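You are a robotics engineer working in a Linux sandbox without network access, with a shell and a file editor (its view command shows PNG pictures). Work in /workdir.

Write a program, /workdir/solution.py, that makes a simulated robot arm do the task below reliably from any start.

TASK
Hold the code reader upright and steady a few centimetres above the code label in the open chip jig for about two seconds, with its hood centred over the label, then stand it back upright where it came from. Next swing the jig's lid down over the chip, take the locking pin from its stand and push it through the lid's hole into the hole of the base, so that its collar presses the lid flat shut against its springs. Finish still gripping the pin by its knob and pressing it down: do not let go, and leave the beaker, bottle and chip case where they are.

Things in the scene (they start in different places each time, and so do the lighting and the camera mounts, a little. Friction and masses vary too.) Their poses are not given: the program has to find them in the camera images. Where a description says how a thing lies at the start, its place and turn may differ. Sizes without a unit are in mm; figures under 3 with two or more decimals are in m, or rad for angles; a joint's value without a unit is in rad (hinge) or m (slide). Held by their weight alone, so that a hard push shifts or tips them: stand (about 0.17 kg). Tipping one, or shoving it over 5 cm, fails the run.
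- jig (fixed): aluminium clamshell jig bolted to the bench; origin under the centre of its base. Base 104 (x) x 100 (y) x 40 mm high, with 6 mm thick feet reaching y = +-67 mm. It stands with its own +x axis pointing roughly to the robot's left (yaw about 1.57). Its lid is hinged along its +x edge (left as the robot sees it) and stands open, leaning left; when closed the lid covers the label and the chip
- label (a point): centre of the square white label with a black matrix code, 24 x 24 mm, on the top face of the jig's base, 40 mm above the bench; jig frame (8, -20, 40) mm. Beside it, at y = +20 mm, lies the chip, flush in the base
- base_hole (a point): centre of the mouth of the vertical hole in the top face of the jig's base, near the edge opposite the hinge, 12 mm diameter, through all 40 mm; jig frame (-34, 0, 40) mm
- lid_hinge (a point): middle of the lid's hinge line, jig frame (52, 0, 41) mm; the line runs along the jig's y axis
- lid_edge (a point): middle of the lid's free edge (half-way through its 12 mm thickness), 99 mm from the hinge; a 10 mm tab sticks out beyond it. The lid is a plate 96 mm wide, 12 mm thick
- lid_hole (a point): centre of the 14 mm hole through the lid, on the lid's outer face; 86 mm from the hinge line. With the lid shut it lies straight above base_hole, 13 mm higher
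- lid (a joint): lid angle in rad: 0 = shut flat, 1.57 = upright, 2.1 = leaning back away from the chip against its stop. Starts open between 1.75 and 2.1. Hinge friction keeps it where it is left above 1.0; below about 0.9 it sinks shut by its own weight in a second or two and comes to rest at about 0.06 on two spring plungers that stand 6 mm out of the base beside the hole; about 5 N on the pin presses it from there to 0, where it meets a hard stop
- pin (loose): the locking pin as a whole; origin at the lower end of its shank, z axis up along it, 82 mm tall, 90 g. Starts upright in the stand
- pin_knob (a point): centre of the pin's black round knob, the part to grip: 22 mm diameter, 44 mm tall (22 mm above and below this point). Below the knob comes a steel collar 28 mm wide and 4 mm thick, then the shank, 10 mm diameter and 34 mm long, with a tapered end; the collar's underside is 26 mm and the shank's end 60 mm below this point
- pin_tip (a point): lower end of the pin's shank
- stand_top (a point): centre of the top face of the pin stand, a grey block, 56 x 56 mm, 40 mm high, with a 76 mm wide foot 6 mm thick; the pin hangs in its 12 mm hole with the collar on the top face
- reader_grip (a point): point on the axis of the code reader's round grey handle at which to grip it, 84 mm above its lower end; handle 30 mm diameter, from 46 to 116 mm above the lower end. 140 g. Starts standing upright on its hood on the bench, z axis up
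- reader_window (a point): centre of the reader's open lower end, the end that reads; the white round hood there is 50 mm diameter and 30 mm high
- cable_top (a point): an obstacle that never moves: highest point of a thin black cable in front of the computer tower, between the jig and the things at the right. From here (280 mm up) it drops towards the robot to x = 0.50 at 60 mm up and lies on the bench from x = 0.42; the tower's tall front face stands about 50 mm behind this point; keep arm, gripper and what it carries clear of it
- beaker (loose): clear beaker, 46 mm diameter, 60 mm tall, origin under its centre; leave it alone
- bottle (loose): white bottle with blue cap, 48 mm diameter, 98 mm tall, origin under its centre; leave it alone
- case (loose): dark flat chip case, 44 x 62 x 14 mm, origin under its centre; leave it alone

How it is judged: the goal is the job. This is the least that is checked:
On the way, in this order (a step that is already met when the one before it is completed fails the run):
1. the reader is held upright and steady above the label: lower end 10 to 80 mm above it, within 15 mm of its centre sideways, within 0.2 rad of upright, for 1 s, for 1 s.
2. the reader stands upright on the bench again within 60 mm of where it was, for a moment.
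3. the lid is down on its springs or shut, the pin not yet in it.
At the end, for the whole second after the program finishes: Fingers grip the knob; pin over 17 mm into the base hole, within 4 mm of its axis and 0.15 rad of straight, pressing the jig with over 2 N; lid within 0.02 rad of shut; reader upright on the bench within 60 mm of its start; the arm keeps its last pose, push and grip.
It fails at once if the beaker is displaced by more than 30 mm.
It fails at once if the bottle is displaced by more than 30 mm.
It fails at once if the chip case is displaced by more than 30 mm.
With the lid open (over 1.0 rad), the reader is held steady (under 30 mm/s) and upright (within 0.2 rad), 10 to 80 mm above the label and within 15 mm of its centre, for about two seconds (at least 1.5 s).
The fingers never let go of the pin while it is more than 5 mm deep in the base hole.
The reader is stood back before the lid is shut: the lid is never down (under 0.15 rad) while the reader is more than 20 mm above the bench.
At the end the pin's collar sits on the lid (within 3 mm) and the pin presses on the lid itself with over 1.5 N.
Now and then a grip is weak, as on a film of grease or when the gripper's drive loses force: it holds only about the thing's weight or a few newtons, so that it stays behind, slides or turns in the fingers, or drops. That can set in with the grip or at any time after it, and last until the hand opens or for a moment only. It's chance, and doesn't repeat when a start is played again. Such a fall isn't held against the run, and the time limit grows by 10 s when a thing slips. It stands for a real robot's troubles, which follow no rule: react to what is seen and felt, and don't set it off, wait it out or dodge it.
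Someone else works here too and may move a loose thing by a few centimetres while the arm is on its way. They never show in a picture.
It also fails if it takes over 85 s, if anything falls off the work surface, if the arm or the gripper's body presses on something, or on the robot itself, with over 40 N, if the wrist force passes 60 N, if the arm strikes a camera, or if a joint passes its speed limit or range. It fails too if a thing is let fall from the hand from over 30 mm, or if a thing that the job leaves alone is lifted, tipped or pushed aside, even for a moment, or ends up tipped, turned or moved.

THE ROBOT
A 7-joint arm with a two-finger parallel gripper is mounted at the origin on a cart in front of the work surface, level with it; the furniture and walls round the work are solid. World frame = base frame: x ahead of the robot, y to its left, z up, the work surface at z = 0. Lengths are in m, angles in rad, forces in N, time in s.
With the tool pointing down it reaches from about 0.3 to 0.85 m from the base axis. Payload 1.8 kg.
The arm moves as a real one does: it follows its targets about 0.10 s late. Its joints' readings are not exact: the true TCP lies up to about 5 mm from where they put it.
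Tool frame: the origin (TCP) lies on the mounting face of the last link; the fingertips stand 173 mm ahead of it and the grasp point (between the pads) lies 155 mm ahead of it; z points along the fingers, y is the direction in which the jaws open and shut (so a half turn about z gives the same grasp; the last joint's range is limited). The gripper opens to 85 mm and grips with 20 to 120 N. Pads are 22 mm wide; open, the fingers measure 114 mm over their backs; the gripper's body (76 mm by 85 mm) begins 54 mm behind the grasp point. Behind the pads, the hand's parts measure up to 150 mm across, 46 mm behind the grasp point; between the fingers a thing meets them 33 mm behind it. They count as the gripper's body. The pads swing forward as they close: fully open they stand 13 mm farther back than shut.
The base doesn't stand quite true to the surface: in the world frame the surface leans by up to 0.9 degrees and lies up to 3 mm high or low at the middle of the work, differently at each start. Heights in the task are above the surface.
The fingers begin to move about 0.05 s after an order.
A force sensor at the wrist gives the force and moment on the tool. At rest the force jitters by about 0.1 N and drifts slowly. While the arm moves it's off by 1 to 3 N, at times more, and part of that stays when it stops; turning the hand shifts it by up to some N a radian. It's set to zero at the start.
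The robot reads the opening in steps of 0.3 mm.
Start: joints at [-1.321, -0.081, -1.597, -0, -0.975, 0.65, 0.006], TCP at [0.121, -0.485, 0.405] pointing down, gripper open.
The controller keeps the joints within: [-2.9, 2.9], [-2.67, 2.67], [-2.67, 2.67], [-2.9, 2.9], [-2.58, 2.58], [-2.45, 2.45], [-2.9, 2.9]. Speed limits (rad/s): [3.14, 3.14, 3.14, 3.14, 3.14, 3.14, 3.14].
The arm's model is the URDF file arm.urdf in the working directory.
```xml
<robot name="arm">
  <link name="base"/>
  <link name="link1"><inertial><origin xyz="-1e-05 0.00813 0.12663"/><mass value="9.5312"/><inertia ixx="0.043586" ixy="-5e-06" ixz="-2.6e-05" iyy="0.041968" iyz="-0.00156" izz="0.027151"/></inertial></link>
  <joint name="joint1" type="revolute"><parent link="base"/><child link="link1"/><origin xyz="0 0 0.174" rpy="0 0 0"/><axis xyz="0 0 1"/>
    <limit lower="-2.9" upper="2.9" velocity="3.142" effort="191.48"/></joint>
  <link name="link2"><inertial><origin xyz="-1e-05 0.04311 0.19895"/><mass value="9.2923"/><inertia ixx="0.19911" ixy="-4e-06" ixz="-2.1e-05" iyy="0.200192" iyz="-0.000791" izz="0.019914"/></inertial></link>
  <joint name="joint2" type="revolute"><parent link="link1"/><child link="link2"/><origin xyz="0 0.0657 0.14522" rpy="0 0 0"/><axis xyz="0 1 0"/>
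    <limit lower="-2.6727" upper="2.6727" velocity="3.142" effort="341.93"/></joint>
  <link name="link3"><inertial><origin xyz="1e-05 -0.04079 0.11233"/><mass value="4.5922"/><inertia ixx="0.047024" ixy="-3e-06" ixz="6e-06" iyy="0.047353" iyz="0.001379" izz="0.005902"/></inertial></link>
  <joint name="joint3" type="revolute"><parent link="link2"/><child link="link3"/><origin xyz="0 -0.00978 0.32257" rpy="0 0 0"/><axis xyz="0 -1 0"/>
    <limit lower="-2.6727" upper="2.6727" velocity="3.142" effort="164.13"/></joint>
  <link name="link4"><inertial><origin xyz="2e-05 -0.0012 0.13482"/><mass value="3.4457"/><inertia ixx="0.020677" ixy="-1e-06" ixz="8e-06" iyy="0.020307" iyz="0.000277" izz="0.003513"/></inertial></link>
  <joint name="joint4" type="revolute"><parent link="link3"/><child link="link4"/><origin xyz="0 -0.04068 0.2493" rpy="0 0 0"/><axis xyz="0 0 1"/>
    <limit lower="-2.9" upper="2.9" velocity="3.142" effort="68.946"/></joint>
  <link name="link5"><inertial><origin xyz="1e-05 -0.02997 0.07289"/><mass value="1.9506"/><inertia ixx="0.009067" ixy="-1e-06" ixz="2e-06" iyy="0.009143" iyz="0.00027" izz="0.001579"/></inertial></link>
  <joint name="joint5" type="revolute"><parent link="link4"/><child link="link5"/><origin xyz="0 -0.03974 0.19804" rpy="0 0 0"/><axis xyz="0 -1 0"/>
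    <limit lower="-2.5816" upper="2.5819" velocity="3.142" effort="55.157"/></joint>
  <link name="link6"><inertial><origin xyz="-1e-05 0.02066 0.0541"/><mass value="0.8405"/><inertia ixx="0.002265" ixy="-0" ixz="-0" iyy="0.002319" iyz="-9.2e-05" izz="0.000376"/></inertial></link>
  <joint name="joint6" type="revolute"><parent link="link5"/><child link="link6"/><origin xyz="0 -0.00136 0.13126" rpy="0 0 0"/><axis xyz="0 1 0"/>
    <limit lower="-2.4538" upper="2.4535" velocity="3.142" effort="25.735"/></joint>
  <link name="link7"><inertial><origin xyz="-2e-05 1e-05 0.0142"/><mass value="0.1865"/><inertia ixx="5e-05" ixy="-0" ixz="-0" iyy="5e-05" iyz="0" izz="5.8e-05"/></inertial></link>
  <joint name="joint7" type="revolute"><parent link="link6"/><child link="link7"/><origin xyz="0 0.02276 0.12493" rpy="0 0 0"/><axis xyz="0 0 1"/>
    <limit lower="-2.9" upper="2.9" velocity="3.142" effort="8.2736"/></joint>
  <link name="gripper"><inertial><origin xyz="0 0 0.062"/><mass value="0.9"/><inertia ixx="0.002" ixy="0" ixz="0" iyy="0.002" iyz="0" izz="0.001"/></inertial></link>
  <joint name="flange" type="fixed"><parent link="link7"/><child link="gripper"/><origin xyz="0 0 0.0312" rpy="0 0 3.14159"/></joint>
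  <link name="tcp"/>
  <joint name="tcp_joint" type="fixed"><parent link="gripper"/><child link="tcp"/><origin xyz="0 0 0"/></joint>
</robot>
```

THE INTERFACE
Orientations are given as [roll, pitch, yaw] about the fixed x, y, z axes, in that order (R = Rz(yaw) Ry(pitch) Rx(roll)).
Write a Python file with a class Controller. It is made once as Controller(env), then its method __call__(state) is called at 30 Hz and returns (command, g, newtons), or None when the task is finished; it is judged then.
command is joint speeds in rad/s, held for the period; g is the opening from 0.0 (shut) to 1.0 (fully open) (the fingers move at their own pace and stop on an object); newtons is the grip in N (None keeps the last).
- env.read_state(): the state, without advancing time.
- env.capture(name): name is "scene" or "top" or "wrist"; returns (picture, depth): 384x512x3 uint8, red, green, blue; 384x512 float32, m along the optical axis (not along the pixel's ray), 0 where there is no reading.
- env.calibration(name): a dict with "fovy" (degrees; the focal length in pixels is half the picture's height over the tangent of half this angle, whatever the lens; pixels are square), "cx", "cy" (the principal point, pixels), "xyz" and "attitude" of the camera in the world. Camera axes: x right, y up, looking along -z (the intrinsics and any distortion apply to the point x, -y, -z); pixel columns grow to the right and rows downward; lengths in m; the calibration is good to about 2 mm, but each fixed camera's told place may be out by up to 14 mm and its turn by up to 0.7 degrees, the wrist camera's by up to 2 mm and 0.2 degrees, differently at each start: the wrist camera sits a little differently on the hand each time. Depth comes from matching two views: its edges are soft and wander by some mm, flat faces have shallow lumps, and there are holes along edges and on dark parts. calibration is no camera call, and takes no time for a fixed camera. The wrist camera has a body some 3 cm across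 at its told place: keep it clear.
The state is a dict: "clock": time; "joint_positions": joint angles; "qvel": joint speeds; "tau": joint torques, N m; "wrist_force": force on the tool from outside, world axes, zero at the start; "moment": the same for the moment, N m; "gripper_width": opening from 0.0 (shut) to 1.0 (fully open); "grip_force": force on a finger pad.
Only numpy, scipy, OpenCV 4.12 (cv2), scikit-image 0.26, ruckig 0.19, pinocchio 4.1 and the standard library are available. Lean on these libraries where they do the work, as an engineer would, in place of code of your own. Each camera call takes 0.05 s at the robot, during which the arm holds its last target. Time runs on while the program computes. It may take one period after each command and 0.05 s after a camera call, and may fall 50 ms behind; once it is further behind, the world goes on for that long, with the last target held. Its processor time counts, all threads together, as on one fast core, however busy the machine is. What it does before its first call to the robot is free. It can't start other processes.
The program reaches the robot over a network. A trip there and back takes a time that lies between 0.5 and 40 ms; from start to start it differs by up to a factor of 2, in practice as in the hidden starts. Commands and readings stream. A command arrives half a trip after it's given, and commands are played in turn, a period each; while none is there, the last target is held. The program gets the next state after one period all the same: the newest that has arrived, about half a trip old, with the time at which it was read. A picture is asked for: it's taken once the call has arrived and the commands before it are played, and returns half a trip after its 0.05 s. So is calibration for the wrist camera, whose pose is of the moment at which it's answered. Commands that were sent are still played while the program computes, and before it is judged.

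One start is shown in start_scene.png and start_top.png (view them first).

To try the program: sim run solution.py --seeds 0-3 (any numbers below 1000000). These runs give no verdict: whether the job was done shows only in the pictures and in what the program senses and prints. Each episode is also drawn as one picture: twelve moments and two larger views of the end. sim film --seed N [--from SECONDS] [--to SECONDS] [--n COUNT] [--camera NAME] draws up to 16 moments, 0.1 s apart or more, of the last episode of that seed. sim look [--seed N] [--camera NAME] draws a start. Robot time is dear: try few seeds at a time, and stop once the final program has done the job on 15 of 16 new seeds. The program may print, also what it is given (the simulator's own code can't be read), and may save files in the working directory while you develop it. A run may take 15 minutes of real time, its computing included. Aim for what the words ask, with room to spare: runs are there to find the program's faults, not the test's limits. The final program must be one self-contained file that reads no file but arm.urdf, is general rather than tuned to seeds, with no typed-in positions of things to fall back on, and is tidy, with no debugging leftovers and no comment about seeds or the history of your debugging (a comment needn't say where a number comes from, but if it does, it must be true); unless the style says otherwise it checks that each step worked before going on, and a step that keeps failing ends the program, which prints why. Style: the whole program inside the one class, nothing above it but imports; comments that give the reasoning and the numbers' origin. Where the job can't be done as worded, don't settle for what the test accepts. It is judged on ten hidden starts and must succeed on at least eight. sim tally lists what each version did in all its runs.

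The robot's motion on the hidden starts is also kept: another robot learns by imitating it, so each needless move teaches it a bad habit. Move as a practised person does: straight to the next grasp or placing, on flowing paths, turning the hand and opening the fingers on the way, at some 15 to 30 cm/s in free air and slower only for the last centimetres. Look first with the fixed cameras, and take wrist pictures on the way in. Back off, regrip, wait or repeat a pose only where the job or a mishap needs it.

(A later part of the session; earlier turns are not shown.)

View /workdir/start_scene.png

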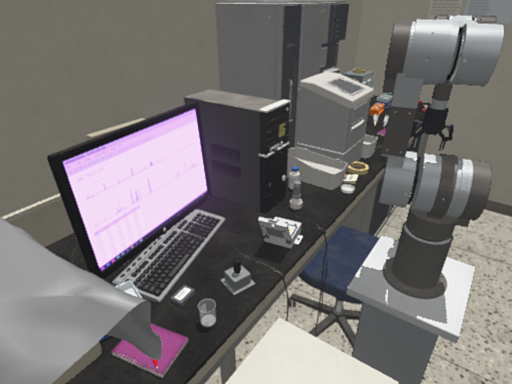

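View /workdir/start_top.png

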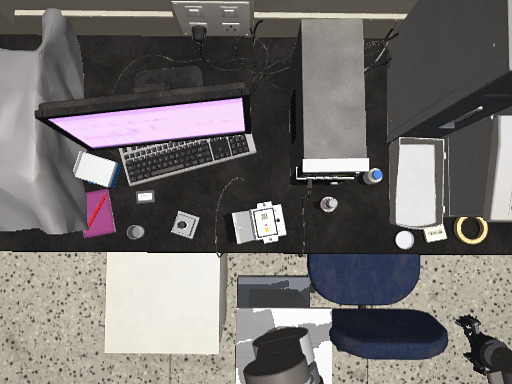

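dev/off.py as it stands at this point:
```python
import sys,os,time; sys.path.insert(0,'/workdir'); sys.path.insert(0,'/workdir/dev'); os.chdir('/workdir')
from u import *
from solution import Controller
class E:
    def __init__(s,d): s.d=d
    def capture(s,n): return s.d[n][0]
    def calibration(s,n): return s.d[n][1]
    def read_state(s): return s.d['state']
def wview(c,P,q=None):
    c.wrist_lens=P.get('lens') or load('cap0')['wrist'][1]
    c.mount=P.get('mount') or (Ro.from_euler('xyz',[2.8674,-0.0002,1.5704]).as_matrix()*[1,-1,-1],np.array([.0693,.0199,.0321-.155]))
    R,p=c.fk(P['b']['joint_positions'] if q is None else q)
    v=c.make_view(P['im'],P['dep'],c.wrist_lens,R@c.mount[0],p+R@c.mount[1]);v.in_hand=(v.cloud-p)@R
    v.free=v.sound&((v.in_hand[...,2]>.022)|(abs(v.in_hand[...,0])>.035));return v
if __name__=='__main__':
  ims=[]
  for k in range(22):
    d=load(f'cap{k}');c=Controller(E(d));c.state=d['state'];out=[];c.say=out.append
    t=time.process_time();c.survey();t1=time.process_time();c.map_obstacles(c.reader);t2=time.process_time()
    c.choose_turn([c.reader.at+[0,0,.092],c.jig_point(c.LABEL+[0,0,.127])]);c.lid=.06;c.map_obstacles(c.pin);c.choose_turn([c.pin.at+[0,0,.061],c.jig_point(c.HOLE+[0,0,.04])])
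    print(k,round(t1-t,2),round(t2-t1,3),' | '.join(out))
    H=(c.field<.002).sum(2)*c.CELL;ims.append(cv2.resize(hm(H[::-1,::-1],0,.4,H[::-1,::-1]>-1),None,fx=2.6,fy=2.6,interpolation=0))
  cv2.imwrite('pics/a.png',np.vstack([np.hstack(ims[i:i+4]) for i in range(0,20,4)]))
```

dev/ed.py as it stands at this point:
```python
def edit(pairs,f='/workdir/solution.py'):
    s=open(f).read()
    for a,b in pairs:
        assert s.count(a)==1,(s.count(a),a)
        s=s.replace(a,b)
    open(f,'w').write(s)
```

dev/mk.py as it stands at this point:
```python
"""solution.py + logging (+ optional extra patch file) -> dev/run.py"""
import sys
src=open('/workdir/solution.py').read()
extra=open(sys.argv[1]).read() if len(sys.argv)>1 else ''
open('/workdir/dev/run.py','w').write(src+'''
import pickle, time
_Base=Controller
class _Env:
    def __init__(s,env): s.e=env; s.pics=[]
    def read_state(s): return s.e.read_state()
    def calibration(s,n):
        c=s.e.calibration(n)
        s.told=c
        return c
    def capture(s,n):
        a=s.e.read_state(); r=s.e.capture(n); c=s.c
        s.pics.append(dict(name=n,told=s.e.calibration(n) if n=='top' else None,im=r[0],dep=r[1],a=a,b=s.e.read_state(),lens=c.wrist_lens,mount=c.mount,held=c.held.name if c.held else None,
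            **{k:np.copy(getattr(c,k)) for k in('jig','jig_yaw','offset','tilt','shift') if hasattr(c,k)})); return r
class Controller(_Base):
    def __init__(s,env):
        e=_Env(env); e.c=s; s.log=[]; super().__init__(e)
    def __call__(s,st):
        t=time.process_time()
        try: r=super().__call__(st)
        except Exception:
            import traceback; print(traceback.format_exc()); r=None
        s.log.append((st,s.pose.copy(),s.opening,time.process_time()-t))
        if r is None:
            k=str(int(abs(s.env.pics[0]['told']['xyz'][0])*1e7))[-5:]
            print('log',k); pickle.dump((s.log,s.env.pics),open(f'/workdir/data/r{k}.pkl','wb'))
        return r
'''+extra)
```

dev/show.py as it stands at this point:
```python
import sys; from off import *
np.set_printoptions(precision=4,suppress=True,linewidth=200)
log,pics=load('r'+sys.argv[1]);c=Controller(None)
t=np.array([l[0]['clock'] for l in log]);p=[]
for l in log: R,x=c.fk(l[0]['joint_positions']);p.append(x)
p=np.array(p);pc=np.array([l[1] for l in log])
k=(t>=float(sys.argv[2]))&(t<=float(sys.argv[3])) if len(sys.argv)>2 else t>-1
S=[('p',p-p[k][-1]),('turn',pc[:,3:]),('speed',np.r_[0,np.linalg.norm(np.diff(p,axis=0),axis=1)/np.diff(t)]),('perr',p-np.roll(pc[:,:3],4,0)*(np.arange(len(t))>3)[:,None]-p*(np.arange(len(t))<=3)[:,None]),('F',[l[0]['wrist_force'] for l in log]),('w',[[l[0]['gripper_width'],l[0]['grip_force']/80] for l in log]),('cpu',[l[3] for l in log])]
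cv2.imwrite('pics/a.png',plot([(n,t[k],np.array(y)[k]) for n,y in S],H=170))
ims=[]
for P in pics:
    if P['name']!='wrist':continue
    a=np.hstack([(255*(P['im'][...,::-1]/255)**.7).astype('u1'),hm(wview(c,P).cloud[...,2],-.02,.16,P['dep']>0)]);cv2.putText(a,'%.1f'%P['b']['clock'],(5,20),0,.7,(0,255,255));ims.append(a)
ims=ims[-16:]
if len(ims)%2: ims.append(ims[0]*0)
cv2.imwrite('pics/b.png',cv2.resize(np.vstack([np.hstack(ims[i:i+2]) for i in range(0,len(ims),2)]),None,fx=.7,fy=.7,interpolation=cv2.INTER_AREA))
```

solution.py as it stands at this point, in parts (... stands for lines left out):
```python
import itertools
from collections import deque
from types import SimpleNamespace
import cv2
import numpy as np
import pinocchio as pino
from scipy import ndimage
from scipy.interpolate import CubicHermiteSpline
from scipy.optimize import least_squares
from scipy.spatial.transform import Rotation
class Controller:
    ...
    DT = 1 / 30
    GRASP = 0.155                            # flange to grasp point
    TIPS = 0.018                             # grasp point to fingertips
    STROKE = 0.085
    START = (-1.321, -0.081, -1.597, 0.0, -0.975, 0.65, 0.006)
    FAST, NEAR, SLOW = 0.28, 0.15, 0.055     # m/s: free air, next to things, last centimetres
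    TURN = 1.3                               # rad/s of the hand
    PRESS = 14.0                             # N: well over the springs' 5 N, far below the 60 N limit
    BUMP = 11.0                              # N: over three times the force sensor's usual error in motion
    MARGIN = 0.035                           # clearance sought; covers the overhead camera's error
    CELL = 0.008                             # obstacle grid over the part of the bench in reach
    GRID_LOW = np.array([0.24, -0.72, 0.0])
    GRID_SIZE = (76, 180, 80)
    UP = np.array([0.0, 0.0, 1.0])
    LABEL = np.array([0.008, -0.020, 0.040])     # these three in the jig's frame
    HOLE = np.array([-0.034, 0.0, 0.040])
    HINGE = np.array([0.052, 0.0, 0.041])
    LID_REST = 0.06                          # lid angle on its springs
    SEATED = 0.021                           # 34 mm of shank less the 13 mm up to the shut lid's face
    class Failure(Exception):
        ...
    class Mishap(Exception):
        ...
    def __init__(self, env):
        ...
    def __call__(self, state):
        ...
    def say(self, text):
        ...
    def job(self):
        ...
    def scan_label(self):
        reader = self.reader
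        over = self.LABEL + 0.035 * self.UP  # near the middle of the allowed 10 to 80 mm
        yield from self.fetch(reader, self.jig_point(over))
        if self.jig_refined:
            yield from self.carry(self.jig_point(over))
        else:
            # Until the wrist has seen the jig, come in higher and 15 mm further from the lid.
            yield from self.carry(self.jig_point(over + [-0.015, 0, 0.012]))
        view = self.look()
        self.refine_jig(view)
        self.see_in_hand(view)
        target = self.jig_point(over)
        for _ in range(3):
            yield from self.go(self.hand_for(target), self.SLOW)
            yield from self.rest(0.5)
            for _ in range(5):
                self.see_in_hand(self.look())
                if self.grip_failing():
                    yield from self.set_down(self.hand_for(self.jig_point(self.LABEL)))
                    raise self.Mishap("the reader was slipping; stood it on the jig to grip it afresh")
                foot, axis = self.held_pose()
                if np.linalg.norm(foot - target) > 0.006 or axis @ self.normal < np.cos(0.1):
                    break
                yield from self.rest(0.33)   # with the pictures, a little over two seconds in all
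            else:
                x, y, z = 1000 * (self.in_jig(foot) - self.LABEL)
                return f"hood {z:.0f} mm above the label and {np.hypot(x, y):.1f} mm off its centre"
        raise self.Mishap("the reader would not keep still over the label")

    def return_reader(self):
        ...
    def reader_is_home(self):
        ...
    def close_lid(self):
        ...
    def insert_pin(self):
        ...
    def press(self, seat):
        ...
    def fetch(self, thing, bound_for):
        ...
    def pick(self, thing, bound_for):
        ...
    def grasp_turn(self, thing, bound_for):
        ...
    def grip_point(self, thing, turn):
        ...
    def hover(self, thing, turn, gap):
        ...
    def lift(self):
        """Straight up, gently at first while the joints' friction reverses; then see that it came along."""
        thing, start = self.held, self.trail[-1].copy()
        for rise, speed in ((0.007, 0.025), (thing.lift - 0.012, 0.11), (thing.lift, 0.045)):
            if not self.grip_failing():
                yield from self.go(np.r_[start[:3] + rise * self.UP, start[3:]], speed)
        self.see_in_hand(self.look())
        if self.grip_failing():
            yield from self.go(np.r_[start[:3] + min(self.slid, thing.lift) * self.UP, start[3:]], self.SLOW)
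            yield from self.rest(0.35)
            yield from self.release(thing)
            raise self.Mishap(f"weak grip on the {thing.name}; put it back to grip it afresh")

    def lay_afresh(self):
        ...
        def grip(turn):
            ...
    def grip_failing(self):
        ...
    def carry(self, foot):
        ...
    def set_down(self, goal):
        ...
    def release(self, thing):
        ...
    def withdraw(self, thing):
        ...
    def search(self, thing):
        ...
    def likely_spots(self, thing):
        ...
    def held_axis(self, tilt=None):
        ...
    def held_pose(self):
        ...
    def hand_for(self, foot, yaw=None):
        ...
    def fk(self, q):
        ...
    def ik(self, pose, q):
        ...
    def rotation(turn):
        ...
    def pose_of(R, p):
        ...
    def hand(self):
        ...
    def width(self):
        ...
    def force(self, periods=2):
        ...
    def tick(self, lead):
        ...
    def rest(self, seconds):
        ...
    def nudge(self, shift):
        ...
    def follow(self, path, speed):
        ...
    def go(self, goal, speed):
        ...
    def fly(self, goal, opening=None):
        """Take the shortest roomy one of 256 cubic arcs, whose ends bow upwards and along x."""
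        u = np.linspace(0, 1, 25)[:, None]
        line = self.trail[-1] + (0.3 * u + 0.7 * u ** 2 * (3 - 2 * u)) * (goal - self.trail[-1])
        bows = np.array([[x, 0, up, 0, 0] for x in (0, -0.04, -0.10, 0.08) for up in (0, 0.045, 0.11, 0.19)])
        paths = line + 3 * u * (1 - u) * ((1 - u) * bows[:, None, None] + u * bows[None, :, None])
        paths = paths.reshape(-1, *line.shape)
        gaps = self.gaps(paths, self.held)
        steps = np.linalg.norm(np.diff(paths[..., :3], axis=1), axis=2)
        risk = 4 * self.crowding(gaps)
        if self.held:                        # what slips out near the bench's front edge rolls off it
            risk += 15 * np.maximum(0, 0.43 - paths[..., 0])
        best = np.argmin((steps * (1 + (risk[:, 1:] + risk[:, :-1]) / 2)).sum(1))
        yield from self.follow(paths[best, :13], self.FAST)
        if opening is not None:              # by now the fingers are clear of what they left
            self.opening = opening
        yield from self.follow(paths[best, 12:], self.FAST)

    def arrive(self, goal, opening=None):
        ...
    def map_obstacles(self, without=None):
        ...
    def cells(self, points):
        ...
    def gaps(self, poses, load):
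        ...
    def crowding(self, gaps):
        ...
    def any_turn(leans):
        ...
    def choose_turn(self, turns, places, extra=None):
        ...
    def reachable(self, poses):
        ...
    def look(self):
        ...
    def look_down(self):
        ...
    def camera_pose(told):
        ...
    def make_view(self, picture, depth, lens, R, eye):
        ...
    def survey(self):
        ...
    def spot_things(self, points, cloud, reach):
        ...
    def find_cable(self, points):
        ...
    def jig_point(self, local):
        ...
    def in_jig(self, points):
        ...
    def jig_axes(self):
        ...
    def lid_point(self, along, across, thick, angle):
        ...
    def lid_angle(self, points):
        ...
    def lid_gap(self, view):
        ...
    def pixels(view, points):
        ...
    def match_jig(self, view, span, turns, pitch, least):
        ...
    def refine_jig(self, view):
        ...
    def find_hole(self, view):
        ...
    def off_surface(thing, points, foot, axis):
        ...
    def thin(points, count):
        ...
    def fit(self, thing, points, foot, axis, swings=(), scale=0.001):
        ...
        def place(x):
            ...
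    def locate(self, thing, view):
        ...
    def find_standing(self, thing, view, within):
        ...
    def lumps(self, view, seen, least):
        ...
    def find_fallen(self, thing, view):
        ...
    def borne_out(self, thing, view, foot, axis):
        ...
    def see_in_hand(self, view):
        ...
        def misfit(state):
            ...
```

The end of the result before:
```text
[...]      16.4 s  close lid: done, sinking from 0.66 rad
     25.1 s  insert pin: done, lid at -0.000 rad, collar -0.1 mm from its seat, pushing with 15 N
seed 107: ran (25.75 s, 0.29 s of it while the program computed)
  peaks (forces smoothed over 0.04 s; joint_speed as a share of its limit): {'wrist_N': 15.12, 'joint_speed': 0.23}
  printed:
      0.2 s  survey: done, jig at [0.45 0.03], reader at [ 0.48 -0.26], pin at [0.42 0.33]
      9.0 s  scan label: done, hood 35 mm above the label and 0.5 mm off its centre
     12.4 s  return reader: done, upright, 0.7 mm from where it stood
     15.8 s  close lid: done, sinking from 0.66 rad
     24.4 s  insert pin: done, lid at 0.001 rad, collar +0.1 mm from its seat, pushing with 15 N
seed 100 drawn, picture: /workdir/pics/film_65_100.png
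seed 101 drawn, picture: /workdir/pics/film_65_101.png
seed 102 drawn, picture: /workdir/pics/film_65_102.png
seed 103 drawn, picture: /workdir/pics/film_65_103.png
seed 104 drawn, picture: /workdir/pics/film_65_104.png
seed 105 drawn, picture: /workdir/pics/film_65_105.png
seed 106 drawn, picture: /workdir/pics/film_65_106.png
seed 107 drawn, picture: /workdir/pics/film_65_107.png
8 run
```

```bash
cd /workdir; python3 - <<'E'
import glob,pickle,numpy as np
n={'reader':0,'pin':0}
for f in sorted(glob.glob('data/r*.pkl')):
    log,_=pickle.load(open(f,'rb'));t=np.array([l[0]['clock'] for l in log]);F=np.array([l[0]['grip_force'] for l in log]);w=np.array([l[0]['gripper_width'] for l in log])*85;o=np.array([l[2] for l in log])
    on=(o==0)&(w>15)&(w<31);on&=np.cumsum(F>30)>0
    e=np.flatnonzero(np.diff(np.r_[0,on,0]))
    for a,b in zip(e[::2],e[1::2]):
        if b-a<25: continue
        k=a+np.argmax(F[a:b]>30)+2;name='reader' if w[b-5]>26 else 'pin';n[name]+=1
        low=np.flatnonzero(F[k:b-2]<.8*F[k:b].max())
        if len(low): print(f,name,'len %.1f onset %.2f dur %.2f F %.1f->%.1f'%(t[b-1]-t[k],t[k+low[0]]-t[k],len(low)/30,F[k:b].max(),np.median(F[k+low])))
print(n)
E
```

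View /workdir/pics/film_65_105.png

```text
data/r13673.pkl pin len 2.0 onset 0.17 dur 1.73 F 68.9->13.2
data/r14221.pkl reader len 4.2 onset 2.24 dur 1.83 F 35.1->5.0
data/r25021.pkl pin len 1.7 onset 1.59 dur 0.03 F 68.8->38.6
data/r25021.pkl pin len 0.7 onset 0.17 dur 0.47 F 70.8->4.1
data/r30276.pkl pin len 4.4 onset 2.19 dur 1.37 F 69.6->16.4
data/r31029.pkl pin len 2.0 onset 0.20 dur 1.73 F 69.1->18.1
data/r48013.pkl reader len 4.7 onset 2.68 dur 1.97 F 36.8->5.0
data/r49390.pkl pin len 1.6 onset 1.57 dur 0.03 F 68.9->38.6
data/r49390.pkl pin len 3.5 onset 0.80 dur 0.07 F 76.4->18.3
data/r49390.pkl pin len 5.9 onset 3.54 dur 0.13 F 71.2->22.3
data/r50224.pkl pin len 5.5 onset 1.80 dur 0.13 F 71.2->9.5
data/r69054.pkl pin len 5.6 onset 4.65 dur 0.90 F 69.4->21.3
data/r72728.pkl reader len 4.5 onset 2.47 dur 1.97 F 35.9->5.0
data/r72728.pkl pin len 6.0 onset 1.46 dur 4.47 F 68.7->28.3
data/r74768.pkl pin len 1.7 onset 1.58 dur 0.03 F 68.8->38.6
{'reader': 34, 'pin': 32}
```

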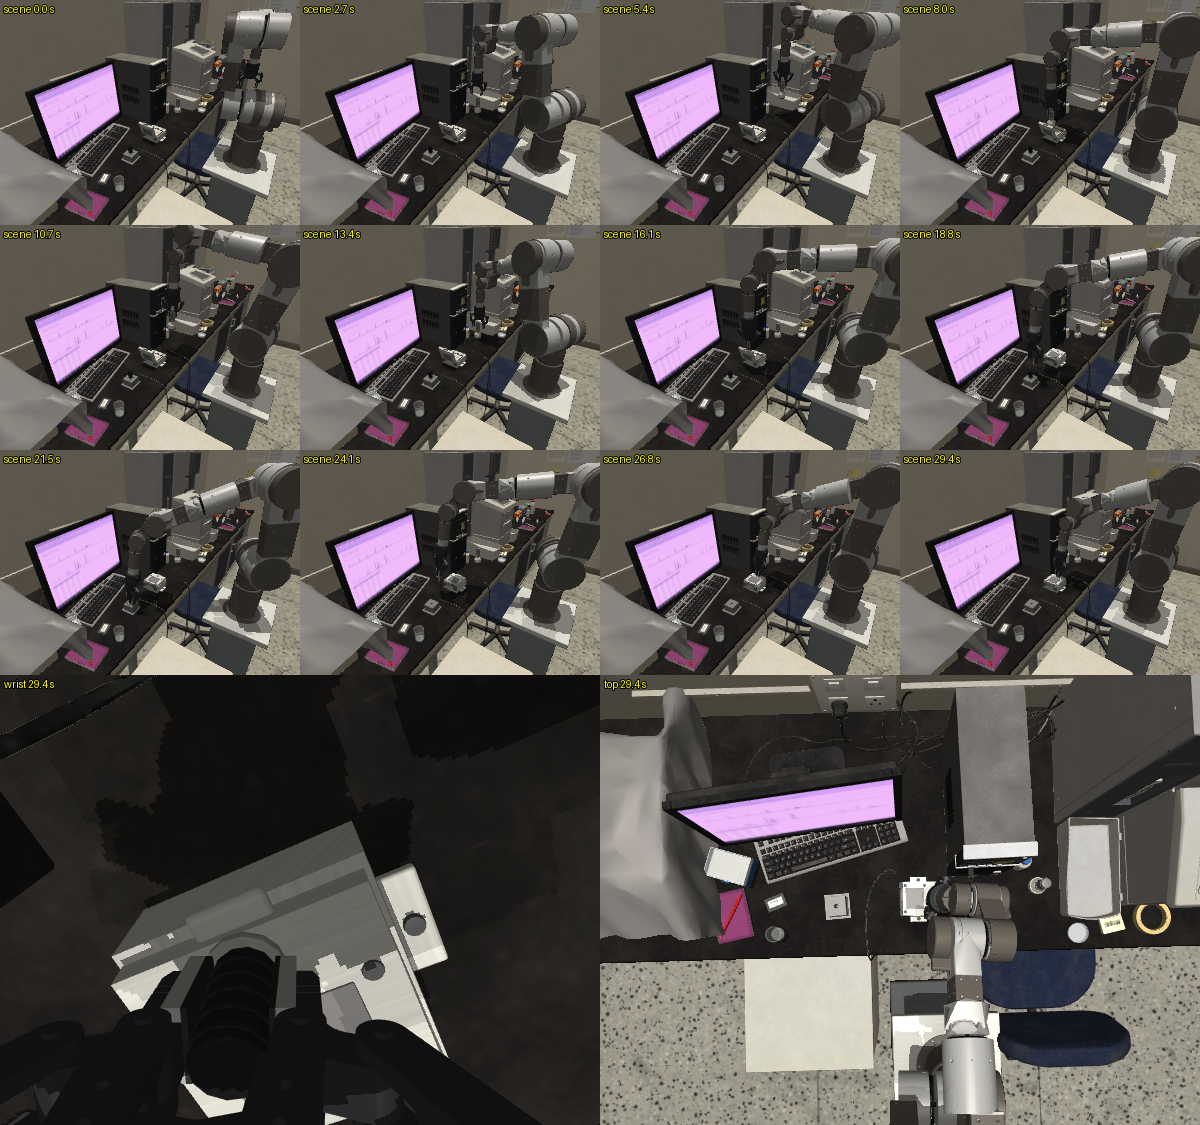

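```bash
cd /workdir; cat > dev/paths.py <<'E'
from off import *
import glob
np.set_printoptions(precision=3,suppress=True,linewidth=200)
D=[load(f'cap{k}') for k in range(22)]
for f in sorted(glob.glob('data/r*.pkl')):
    P=pickle.load(open(f,'rb'))[1][0];D.append(dict(D[0],top=((P['im'],P['dep']),P['told'])))
out={};seen=[];ims=[]
for d in D:
    c=Controller(E(d));c.state=d['state'];list(c.survey())
    if any(np.allclose(c.jig,j,atol=.002) for j in seen):continue
    seen.append(c.jig);rec=[]
    def follow(path,speed):
        rec.append(path);c.trail[:]=path[-1];c.pose=path[-1]
        for p in path:c.q=c.ik(p,c.q)[0]
        yield
    c.follow=follow;allp=[]
    def fl(n,goal):
        rec.clear();list(c.fly(goal));p=np.vstack(rec);g=c.gaps(p,c.held);L=np.linalg.norm(np.diff(p[:,:3],axis=0),axis=1).sum();allp.append(p)
        out.setdefault(n+(' R' if (c.pin if 'pin' in n else c.reader).at[1]<0 else ' L'),[]).append([L/np.linalg.norm(p[0,:3]-p[-1,:3]),p[:,2].max()-(c.held.grip if c.held else 0),p[:,0].min(),g.min(),g[3:-3].min()])
    def hold(t,turn,lift):
        c.held=t;c.tilt=turn[1];c.offset=-t.grip*c.held_axis();list(c.go(c.hand_for(t.at+[0,0,lift],turn[0]),1));c.map_obstacles()
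    over=c.LABEL+[0,0,.035];c.map_obstacles(c.reader);turn=c.grasp_turn(c.reader,c.jig_point(over));fl('to reader',c.hover(c.reader,turn,.048))
    hold(c.reader,turn,.035);fl('reader out',c.hand_for(c.jig_point(over+[-.015,0,.032])));list(c.go(c.hand_for(c.jig_point(over)),1));fl('reader back',c.hand_for(c.reader.at+[0,0,.045]))
    c.held=None;c.lid=.06;list(c.go(np.r_[c.jig_point([0,.026,.157]),turn[0],0],1));seat=c.jig_point(c.HOLE-[0,0,.021]);c.map_obstacles(c.pin);turn=c.grasp_turn(c.pin,seat)
    fl('to pin',c.hover(c.pin,turn,.048));hold(c.pin,turn,.052);fl('pin out',c.hand_for(seat+[0,0,.07]))
for n,a in sorted(out.items()):a=np.array(a);print(f'{n:15}',len(a),'detour,top,minx,gap,midgap  min',a.min(0),'med',np.median(a,0),'max',a.max(0))
E
python3 dev/paths.py
```

```text
pin out L       16 detour,top,minx,gap,midgap  min [1.013 0.091 0.404 0.016 0.025] med [1.017 0.091 0.429 0.016 0.032] max [1.092 0.117 0.492 0.016 0.032]
pin out R       13 detour,top,minx,gap,midgap  min [1.035 0.091 0.396 0.013 0.013] med [1.147 0.091 0.404 0.016 0.025] max [1.473 0.132 0.43  0.016 0.032]
reader back L   13 detour,top,minx,gap,midgap  min [1.346 0.097 0.385 0.007 0.007] med [1.486 0.203 0.45  0.019 0.023] max [1.908 0.203 0.479 0.019 0.031]
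reader back R   16 detour,top,minx,gap,midgap  min [1.01  0.088 0.378 0.008 0.008] med [1.134 0.088 0.411 0.019 0.025] max [1.587 0.203 0.424 0.019 0.03 ]
reader out L    13 detour,top,minx,gap,midgap  min [1.195 0.107 0.385 0.014 0.022] med [1.351 0.184 0.453 0.019 0.032] max [1.527 0.196 0.475 0.019 0.035]
reader out R    16 detour,top,minx,gap,midgap  min [1.01  0.107 0.383 0.013 0.013] med [1.125 0.107 0.411 0.019 0.022] max [1.631 0.182 0.423 0.019 0.032]
to pin L        16 detour,top,minx,gap,midgap  min [1.    0.157 0.386 0.042 0.042] med [1.    0.157 0.418 0.042 0.042] max [1.    0.157 0.477 0.042 0.042]
to pin R        13 detour,top,minx,gap,midgap  min [1.013 0.157 0.389 0.025 0.025] med [1.074 0.157 0.394 0.032 0.032] max [1.286 0.216 0.414 0.04  0.04 ]
to reader L     13 detour,top,minx,gap,midgap  min [1.    0.25  0.121 0.032 0.032] med [1.005 0.25  0.121 0.037 0.037] max [1.017 0.25  0.121 0.042 0.042]
to reader R     16 detour,top,minx,gap,midgap  min [1.    0.25  0.121 0.03  0.042] med [1.    0.25  0.121 0.042 0.042] max [1.    0.25  0.121 0.042 0.042]
```

```bash
cd /workdir; cp solution.py dev/v_before.py; python3 - <<'E'
import sys;sys.path.insert(0,'dev')
from ed import edit
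edit([
('''        bows = np.array([[x, 0, up, 0, 0] for x in (0, -0.04, -0.10, 0.08) for up in (0, 0.045, 0.11, 0.19)])
''','''        bows = [(x, up) for x in (0, -0.04, -0.10, 0.08) for up in (0, 0.045, 0.11, 0.19)]
        bows = np.array([[x, 0, up, 0, 0] for x, up in bows + [(0, 0.28), (-0.17, 0), (-0.17, 0.045)]])
'''),("one of 256 cubic","one of 361 cubic"),
('''        if self.held:                        # what slips out near the bench's front edge rolls off it
            risk += 15 * np.maximum(0, 0.43 - paths[..., 0])
''','''        if self.held:                        # should it slip out, it had better be low and away from the bench's edge
            risk += 15 * np.maximum(0, 0.43 - paths[..., 0]) + 6 * np.maximum(0, paths[..., 2] - self.held.grip - 0.11)
'''),
])
E
python3 dev/paths.py
```

```text
pin out L       16 detour,top,minx,gap,midgap  min [1.013 0.091 0.404 0.015 0.025] med [1.017 0.091 0.429 0.016 0.032] max [1.082 0.091 0.492 0.016 0.032]
pin out R       13 detour,top,minx,gap,midgap  min [1.035 0.091 0.396 0.016 0.019] med [1.147 0.091 0.404 0.016 0.025] max [1.357 0.117 0.436 0.016 0.032]
reader back L   13 detour,top,minx,gap,midgap  min [1.149 0.097 0.385 0.014 0.014] med [1.438 0.178 0.45  0.019 0.022] max [1.804 0.191 0.479 0.019 0.028]
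reader back R   16 detour,top,minx,gap,midgap  min [1.01  0.088 0.378 0.019 0.019] med [1.125 0.088 0.405 0.019 0.025] max [1.504 0.097 0.422 0.019 0.03 ]
reader out L    13 detour,top,minx,gap,midgap  min [1.125 0.107 0.378 0.014 0.019] med [1.28  0.182 0.453 0.019 0.025] max [1.527 0.196 0.475 0.019 0.035]
reader out R    16 detour,top,minx,gap,midgap  min [1.01  0.107 0.383 0.014 0.014] med [1.125 0.107 0.409 0.019 0.023] max [1.469 0.113 0.423 0.019 0.032]
to pin L        16 detour,top,minx,gap,midgap  min [1.    0.157 0.386 0.042 0.042] med [1.    0.157 0.418 0.042 0.042] max [1.    0.157 0.477 0.042 0.042]
to pin R        13 detour,top,minx,gap,midgap  min [1.013 0.157 0.389 0.025 0.025] med [1.074 0.157 0.394 0.032 0.032] max [1.286 0.216 0.414 0.04  0.04 ]
to reader L     13 detour,top,minx,gap,midgap  min [1.    0.25  0.121 0.032 0.032] med [1.005 0.25  0.121 0.037 0.037] max [1.017 0.25  0.121 0.042 0.042]
to reader R     16 detour,top,minx,gap,midgap  min [1.    0.25  0.121 0.03  0.042] med [1.    0.25  0.121 0.042 0.042] max [1.    0.25  0.121 0.042 0.042]
```

```bash
cd /workdir; sim run solution.py --seeds 200-207 | grep -v "printed\|drawn" | sed 's/peaks.*limit)://'
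```

```text
seed 200: ran (26.23 s, 0.31 s of it while the program computed)
   {'wrist_N': 17.19, 'joint_speed': 0.28}
      0.2 s  survey: done, jig at [0.43 0.06], reader at [0.41 0.29], pin at [ 0.41 -0.23]
     10.8 s  scan label: done, hood 35 mm above the label and 0.3 mm off its centre
     14.3 s  return reader: done, upright, 1.9 mm from where it stood
     16.5 s  close lid: done, sinking from 0.63 rad
     24.9 s  insert pin: done, lid at -0.002 rad, collar -0.4 mm from its seat, pushing with 18 N
seed 201: ran (27.72 s, 0.26 s of it while the program computed)
   {'wrist_N': 16.4, 'joint_speed': 0.3}
      0.2 s  survey: done, jig at [0.43 0.12], reader at [0.49 0.33], pin at [ 0.4  -0.17]
     10.2 s  scan label: done, hood 35 mm above the label and 0.7 mm off its centre
     13.5 s  return reader: done, upright, 1.2 mm from where it stood
     15.8 s  close lid: done, sinking from 0.65 rad
     19.6 s  insert pin: weak grip on the pin; put it back to grip it afresh
     26.4 s  insert pin: done, lid at -0.001 rad, collar -0.2 mm from its seat, pushing with 16 N
seed 202: ran (29.47 s, 0.3 s of it while the program computed)
   {'wrist_N': 13.69, 'joint_speed': 0.28}
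      0.2 s  survey: done, jig at [0.46 0.1 ], reader at [ 0.54 -0.29], pin at [0.45 0.41]
      9.5 s  scan label: done, hood 35 mm above the label and 0.4 mm off its centre
     13.4 s  return reader: done, upright, 0.4 mm from where it stood
     17.2 s  close lid: done, sinking from 0.65 rad
     21.2 s  insert pin: weak grip on the pin; put it back to grip it afresh
     28.2 s  insert pin: done, lid at -0.002 rad, collar -0.3 mm from its seat, pushing with 15 N
seed 203: ran (27.07 s, 0.33 s of it while the program computed)
   {'wrist_N': 14.81, 'joint_speed': 0.29}
      0.3 s  survey: done, jig at [0.43 0.1 ], reader at [0.48 0.48], pin at [ 0.39 -0.13]
     11.4 s  scan label: done, hood 35 mm above the label and 0.5 mm off its centre
     15.2 s  return reader: done, upright, 1.1 mm from where it stood
     17.9 s  close lid: done, sinking from 0.63 rad
     25.8 s  insert pin: done, lid at 0.000 rad, collar -0.1 mm from its seat, pushing with 15 N
seed 204: ran (28.55 s, 0.27 s of it while the program computed)
   {'wrist_N': 18.16, 'joint_speed': 0.29}
      0.2 s  survey: done, jig at [0.49 0.07], reader at [0.45 0.44], pin at [ 0.46 -0.27]
     11.6 s  scan label: done, hood 35 mm above the label and 0.8 mm off its centre
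     15.4 s  return reader: done, upright, 0.6 mm from where it stood
     18.1 s  close lid: done, sinking from 0.64 rad
     27.2 s  insert pin: done, lid at -0.003 rad, collar -0.5 mm from its seat, pushing with 18 N
seed 205: ran (26.64 s, 0.27 s of it while the program computed)
   {'wrist_N': 16.52, 'joint_speed': 0.29}
      0.2 s  survey: done, jig at [0.48 0.09], reader at [0.44 0.38], pin at [ 0.44 -0.21]
     10.6 s  scan label: done, hood 35 mm above the label and 0.6 mm off its centre
     14.3 s  return reader: done, upright, 0.6 mm from where it stood
     16.6 s  close lid: done, sinking from 0.65 rad
     25.3 s  insert pin: done, lid at -0.003 rad, collar -0.6 mm from its seat, pushing with 17 N
seed 206: ran (34.02 s, 0.3 s of it while the program computed)
   {'wrist_N': 15.91, 'joint_speed': 0.28}
      0.2 s  survey: done, jig at [0.45 0.09], reader at [ 0.55 -0.28], pin at [0.43 0.41]
      9.6 s  scan label: done, hood 35 mm above the label and 0.7 mm off its centre
     13.4 s  return reader: done, upright, 1.0 mm from where it stood
     17.4 s  close lid: done, sinking from 0.61 rad
     21.2 s  insert pin: weak grip on the pin; put it back to grip it afresh
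     23.5 s  insert pin: weak grip on the pin; put it back to grip it afresh
     25.7 s  insert pin: weak grip on the pin; put it back to grip it afresh
     32.7 s  insert pin: done, lid at -0.001 rad, collar -0.1 mm from its seat, pushing with 17 N
seed 207: ran (26.4 s, 0.32 s of it while the program computed)
   {'wrist_N': 13.58, 'joint_speed': 0.39}
      0.2 s  survey: done, jig at [0.4  0.13], reader at [ 0.47 -0.17], pin at [0.41 0.44]
      9.3 s  scan label: done, hood 35 mm above the label and 0.2 mm off its centre
     12.7 s  return reader: done, upright, 0.4 mm from where it stood
     16.2 s  close lid: done, sinking from 0.63 rad
     25.1 s  insert pin: done, lid at -0.001 rad, collar -0.2 mm from its seat, pushing with 15 N
8 run
```

```bash
cd /workdir; python3 - <<'E'
import sys;sys.path.insert(0,'dev')
from ed import edit
edit([
('''        if self.grip_failing():
            yield from self.go(np.r_[start[:3] + min(''','''        if self.grip_failing():
            felt = f"{self.state['grip_force']:.0f} of {thing.newtons} N, slid {1000 * self.slid:.0f} mm"
            yield from self.go(np.r_[start[:3] + min('''),
("weak grip on the {thing.name}; put","weak grip on the {thing.name} ({felt}); put"),
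])
E
sim run solution.py --seeds 208-215 | grep -v "printed" | sed 's/peaks.*limit)://'
```

```text
seed 208: ran (25.63 s, 0.33 s of it while the program computed)
   {'wrist_N': 16.2, 'joint_speed': 0.32}
      0.2 s  survey: done, jig at [0.48 0.1 ], reader at [ 0.5  -0.19], pin at [0.44 0.36]
      9.1 s  scan label: done, hood 35 mm above the label and 0.8 mm off its centre
     12.6 s  return reader: done, upright, 0.3 mm from where it stood
     16.0 s  close lid: done, sinking from 0.64 rad
     24.3 s  insert pin: done, lid at -0.002 rad, collar -0.3 mm from its seat, pushing with 17 N
seed 209: ran (26.06 s, 0.33 s of it while the program computed)
   {'wrist_N': 14.79, 'joint_speed': 0.32}
      0.2 s  survey: done, jig at [0.43 0.08], reader at [ 0.39 -0.31], pin at [0.42 0.35]
      9.0 s  scan label: done, hood 35 mm above the label and 0.5 mm off its centre
     12.7 s  return reader: done, upright, 0.8 mm from where it stood
     16.3 s  close lid: done, sinking from 0.70 rad
     24.8 s  insert pin: done, lid at -0.001 rad, collar -0.4 mm from its seat, pushing with 16 N
seed 210: ran (25.42 s, 0.29 s of it while the program computed)
   {'wrist_N': 15.34, 'joint_speed': 0.33}
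      0.2 s  survey: done, jig at [0.45 0.03], reader at [ 0.47 -0.18], pin at [0.45 0.31]
      9.3 s  scan label: done, hood 35 mm above the label and 0.5 mm off its centre
     12.6 s  return reader: done, upright, 1.5 mm from where it stood
     15.7 s  close lid: done, sinking from 0.68 rad
     24.1 s  insert pin: done, lid at 0.002 rad, collar +0.1 mm from its seat, pushing with 16 N
seed 211: ran (30.32 s, 0.33 s of it while the program computed)
   {'wrist_N': 19.92, 'joint_speed': 0.3}
      0.2 s  survey: done, jig at [0.46 0.04], reader at [0.41 0.45], pin at [ 0.45 -0.18]
     11.6 s  scan label: done, hood 35 mm above the label and 0.4 mm off its centre
     15.7 s  return reader: done, upright, 1.0 mm from where it stood
     18.4 s  close lid: bumped into something
     20.7 s  close lid: done, sinking from 0.67 rad
     29.0 s  insert pin: done, lid at -0.003 rad, collar -0.5 mm from its seat, pushing with 20 N
seed 212: ran (24.63 s, 0.26 s of it while the program computed)
   {'wrist_N': 17.33, 'joint_speed': 0.25}
      0.2 s  survey: done, jig at [0.44 0.04], reader at [ 0.41 -0.19], pin at [0.42 0.35]
      8.3 s  scan label: done, hood 35 mm above the label and 0.5 mm off its centre
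     11.4 s  return reader: done, upright, 1.1 mm from where it stood
     14.6 s  close lid: done, sinking from 0.72 rad
     23.3 s  insert pin: done, lid at -0.000 rad, collar -0.1 mm from its seat, pushing with 18 N
seed 213: ran (27.52 s, 0.27 s of it while the program computed)
   {'wrist_N': 17.23, 'joint_speed': 0.28}
      0.2 s  survey: done, jig at [0.46 0.08], reader at [0.42 0.44], pin at [ 0.43 -0.19]
     11.2 s  scan label: done, hood 35 mm above the label and 0.3 mm off its centre
     15.0 s  return reader: done, upright, 1.6 mm from where it stood
     17.6 s  close lid: done, sinking from 0.65 rad
     26.2 s  insert pin: done, lid at -0.002 rad, collar -0.3 mm from its seat, pushing with 18 N
seed 214: ran (26.49 s, 0.29 s of it while the program computed)
   {'wrist_N': 14.57, 'joint_speed': 0.33}
      0.2 s  survey: done, jig at [0.44 0.05], reader at [ 0.55 -0.24], pin at [0.45 0.35]
      9.4 s  scan label: done, hood 35 mm above the label and 0.9 mm off its centre
     13.0 s  return reader: done, upright, 1.0 mm from where it stood
     16.5 s  close lid: done, sinking from 0.67 rad
     25.2 s  insert pin: done, lid at 0.001 rad, collar +0.2 mm from its seat, pushing with 16 N
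seed 215: ran (26.5 s, 0.29 s of it while the program computed)
   {'wrist_N': 14.08, 'joint_speed': 0.3}
      0.2 s  survey: done, jig at [0.45 0.11], reader at [0.42 0.39], pin at [ 0.42 -0.19]
     10.7 s  scan label: done, hood 35 mm above the label and 0.7 mm off its centre
     14.3 s  return reader: done, upright, 0.7 mm from where it stood
     16.6 s  close lid: done, sinking from 0.66 rad
     25.2 s  insert pin: done, lid at -0.001 rad, collar -0.3 mm from its seat, pushing with 15 N
seed 208 drawn, picture: /workdir/pics/film_81_208.png
seed 209 drawn, picture: /workdir/pics/film_81_209.png
seed 210 drawn, picture: /workdir/pics/film_81_210.png
seed 211 drawn, picture: /workdir/pics/film_81_211.png
seed 212 drawn, picture: /workdir/pics/film_81_212.png
seed 213 drawn, picture: /workdir/pics/film_81_213.png
seed 214 drawn, picture: /workdir/pics/film_81_214.png
seed 215 drawn, picture: /workdir/pics/film_81_215.png
8 run
```

```bash
cd /workdir; python3 dev/mk.py; sim run dev/run.py --seeds 211 | tee dev/out.txt | tail -9; k=$(awk '/ log /{print $2}' dev/out.txt); python3 dev/show.py $k 15 21; sim film --seed 211 --from 16.5 --to 18 --n 12 | tail -1; python3 - <<'E'
import glob,pickle,numpy as np
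for f in sorted(glob.glob('data/r*.pkl')):
    log,_=pickle.load(open(f,'rb'));F=np.array([l[0]['wrist_force'] for l in log]);w=np.array([l[0]['gripper_width'] for l in log])
    k=np.flatnonzero(w<.03)
    if len(k)>30: print(f[6:11],round(np.linalg.norm(F[k]-np.median(F[k],0),axis=1).max(),1),end='; ')
E
```

View /workdir/pics/a.png

```text
      0.2 s  survey: done, jig at [0.46 0.04], reader at [0.41 0.45], pin at [ 0.45 -0.18]
     11.5 s  scan label: done, hood 35 mm above the label and 0.6 mm off its centre
     15.5 s  return reader: done, upright, 0.6 mm from where it stood
     18.1 s  close lid: bumped into something
     20.5 s  close lid: done, sinking from 0.66 rad
     28.8 s  insert pin: done, lid at -0.003 rad, collar -0.6 mm from its seat, pushing with 19 N
    log 95480
seed 211 drawn, picture: /workdir/pics/film_82_211.png
1 run
picture: /workdir/pics/part_1_211.png
09373 4.7; 13673 7.4; 14221 5.2; 20986 6.0; 25021 9.9; 30276 5.5; 31029 11.5; 32029 5.7; 37032 4.2; 37639 4.7; 46746 5.8; 48013 7.2; 49205 8.3; 49390 5.1; 50224 6.3; 51643 6.5; 53239 7.8; 55436 6.4; 56265 6.5; 58973 8.5; 69054 5.0; 72728 7.9; 74502 5.5; 74768 5.8; 81766 5.9; 95480 14.3; 97700 5.1;
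```

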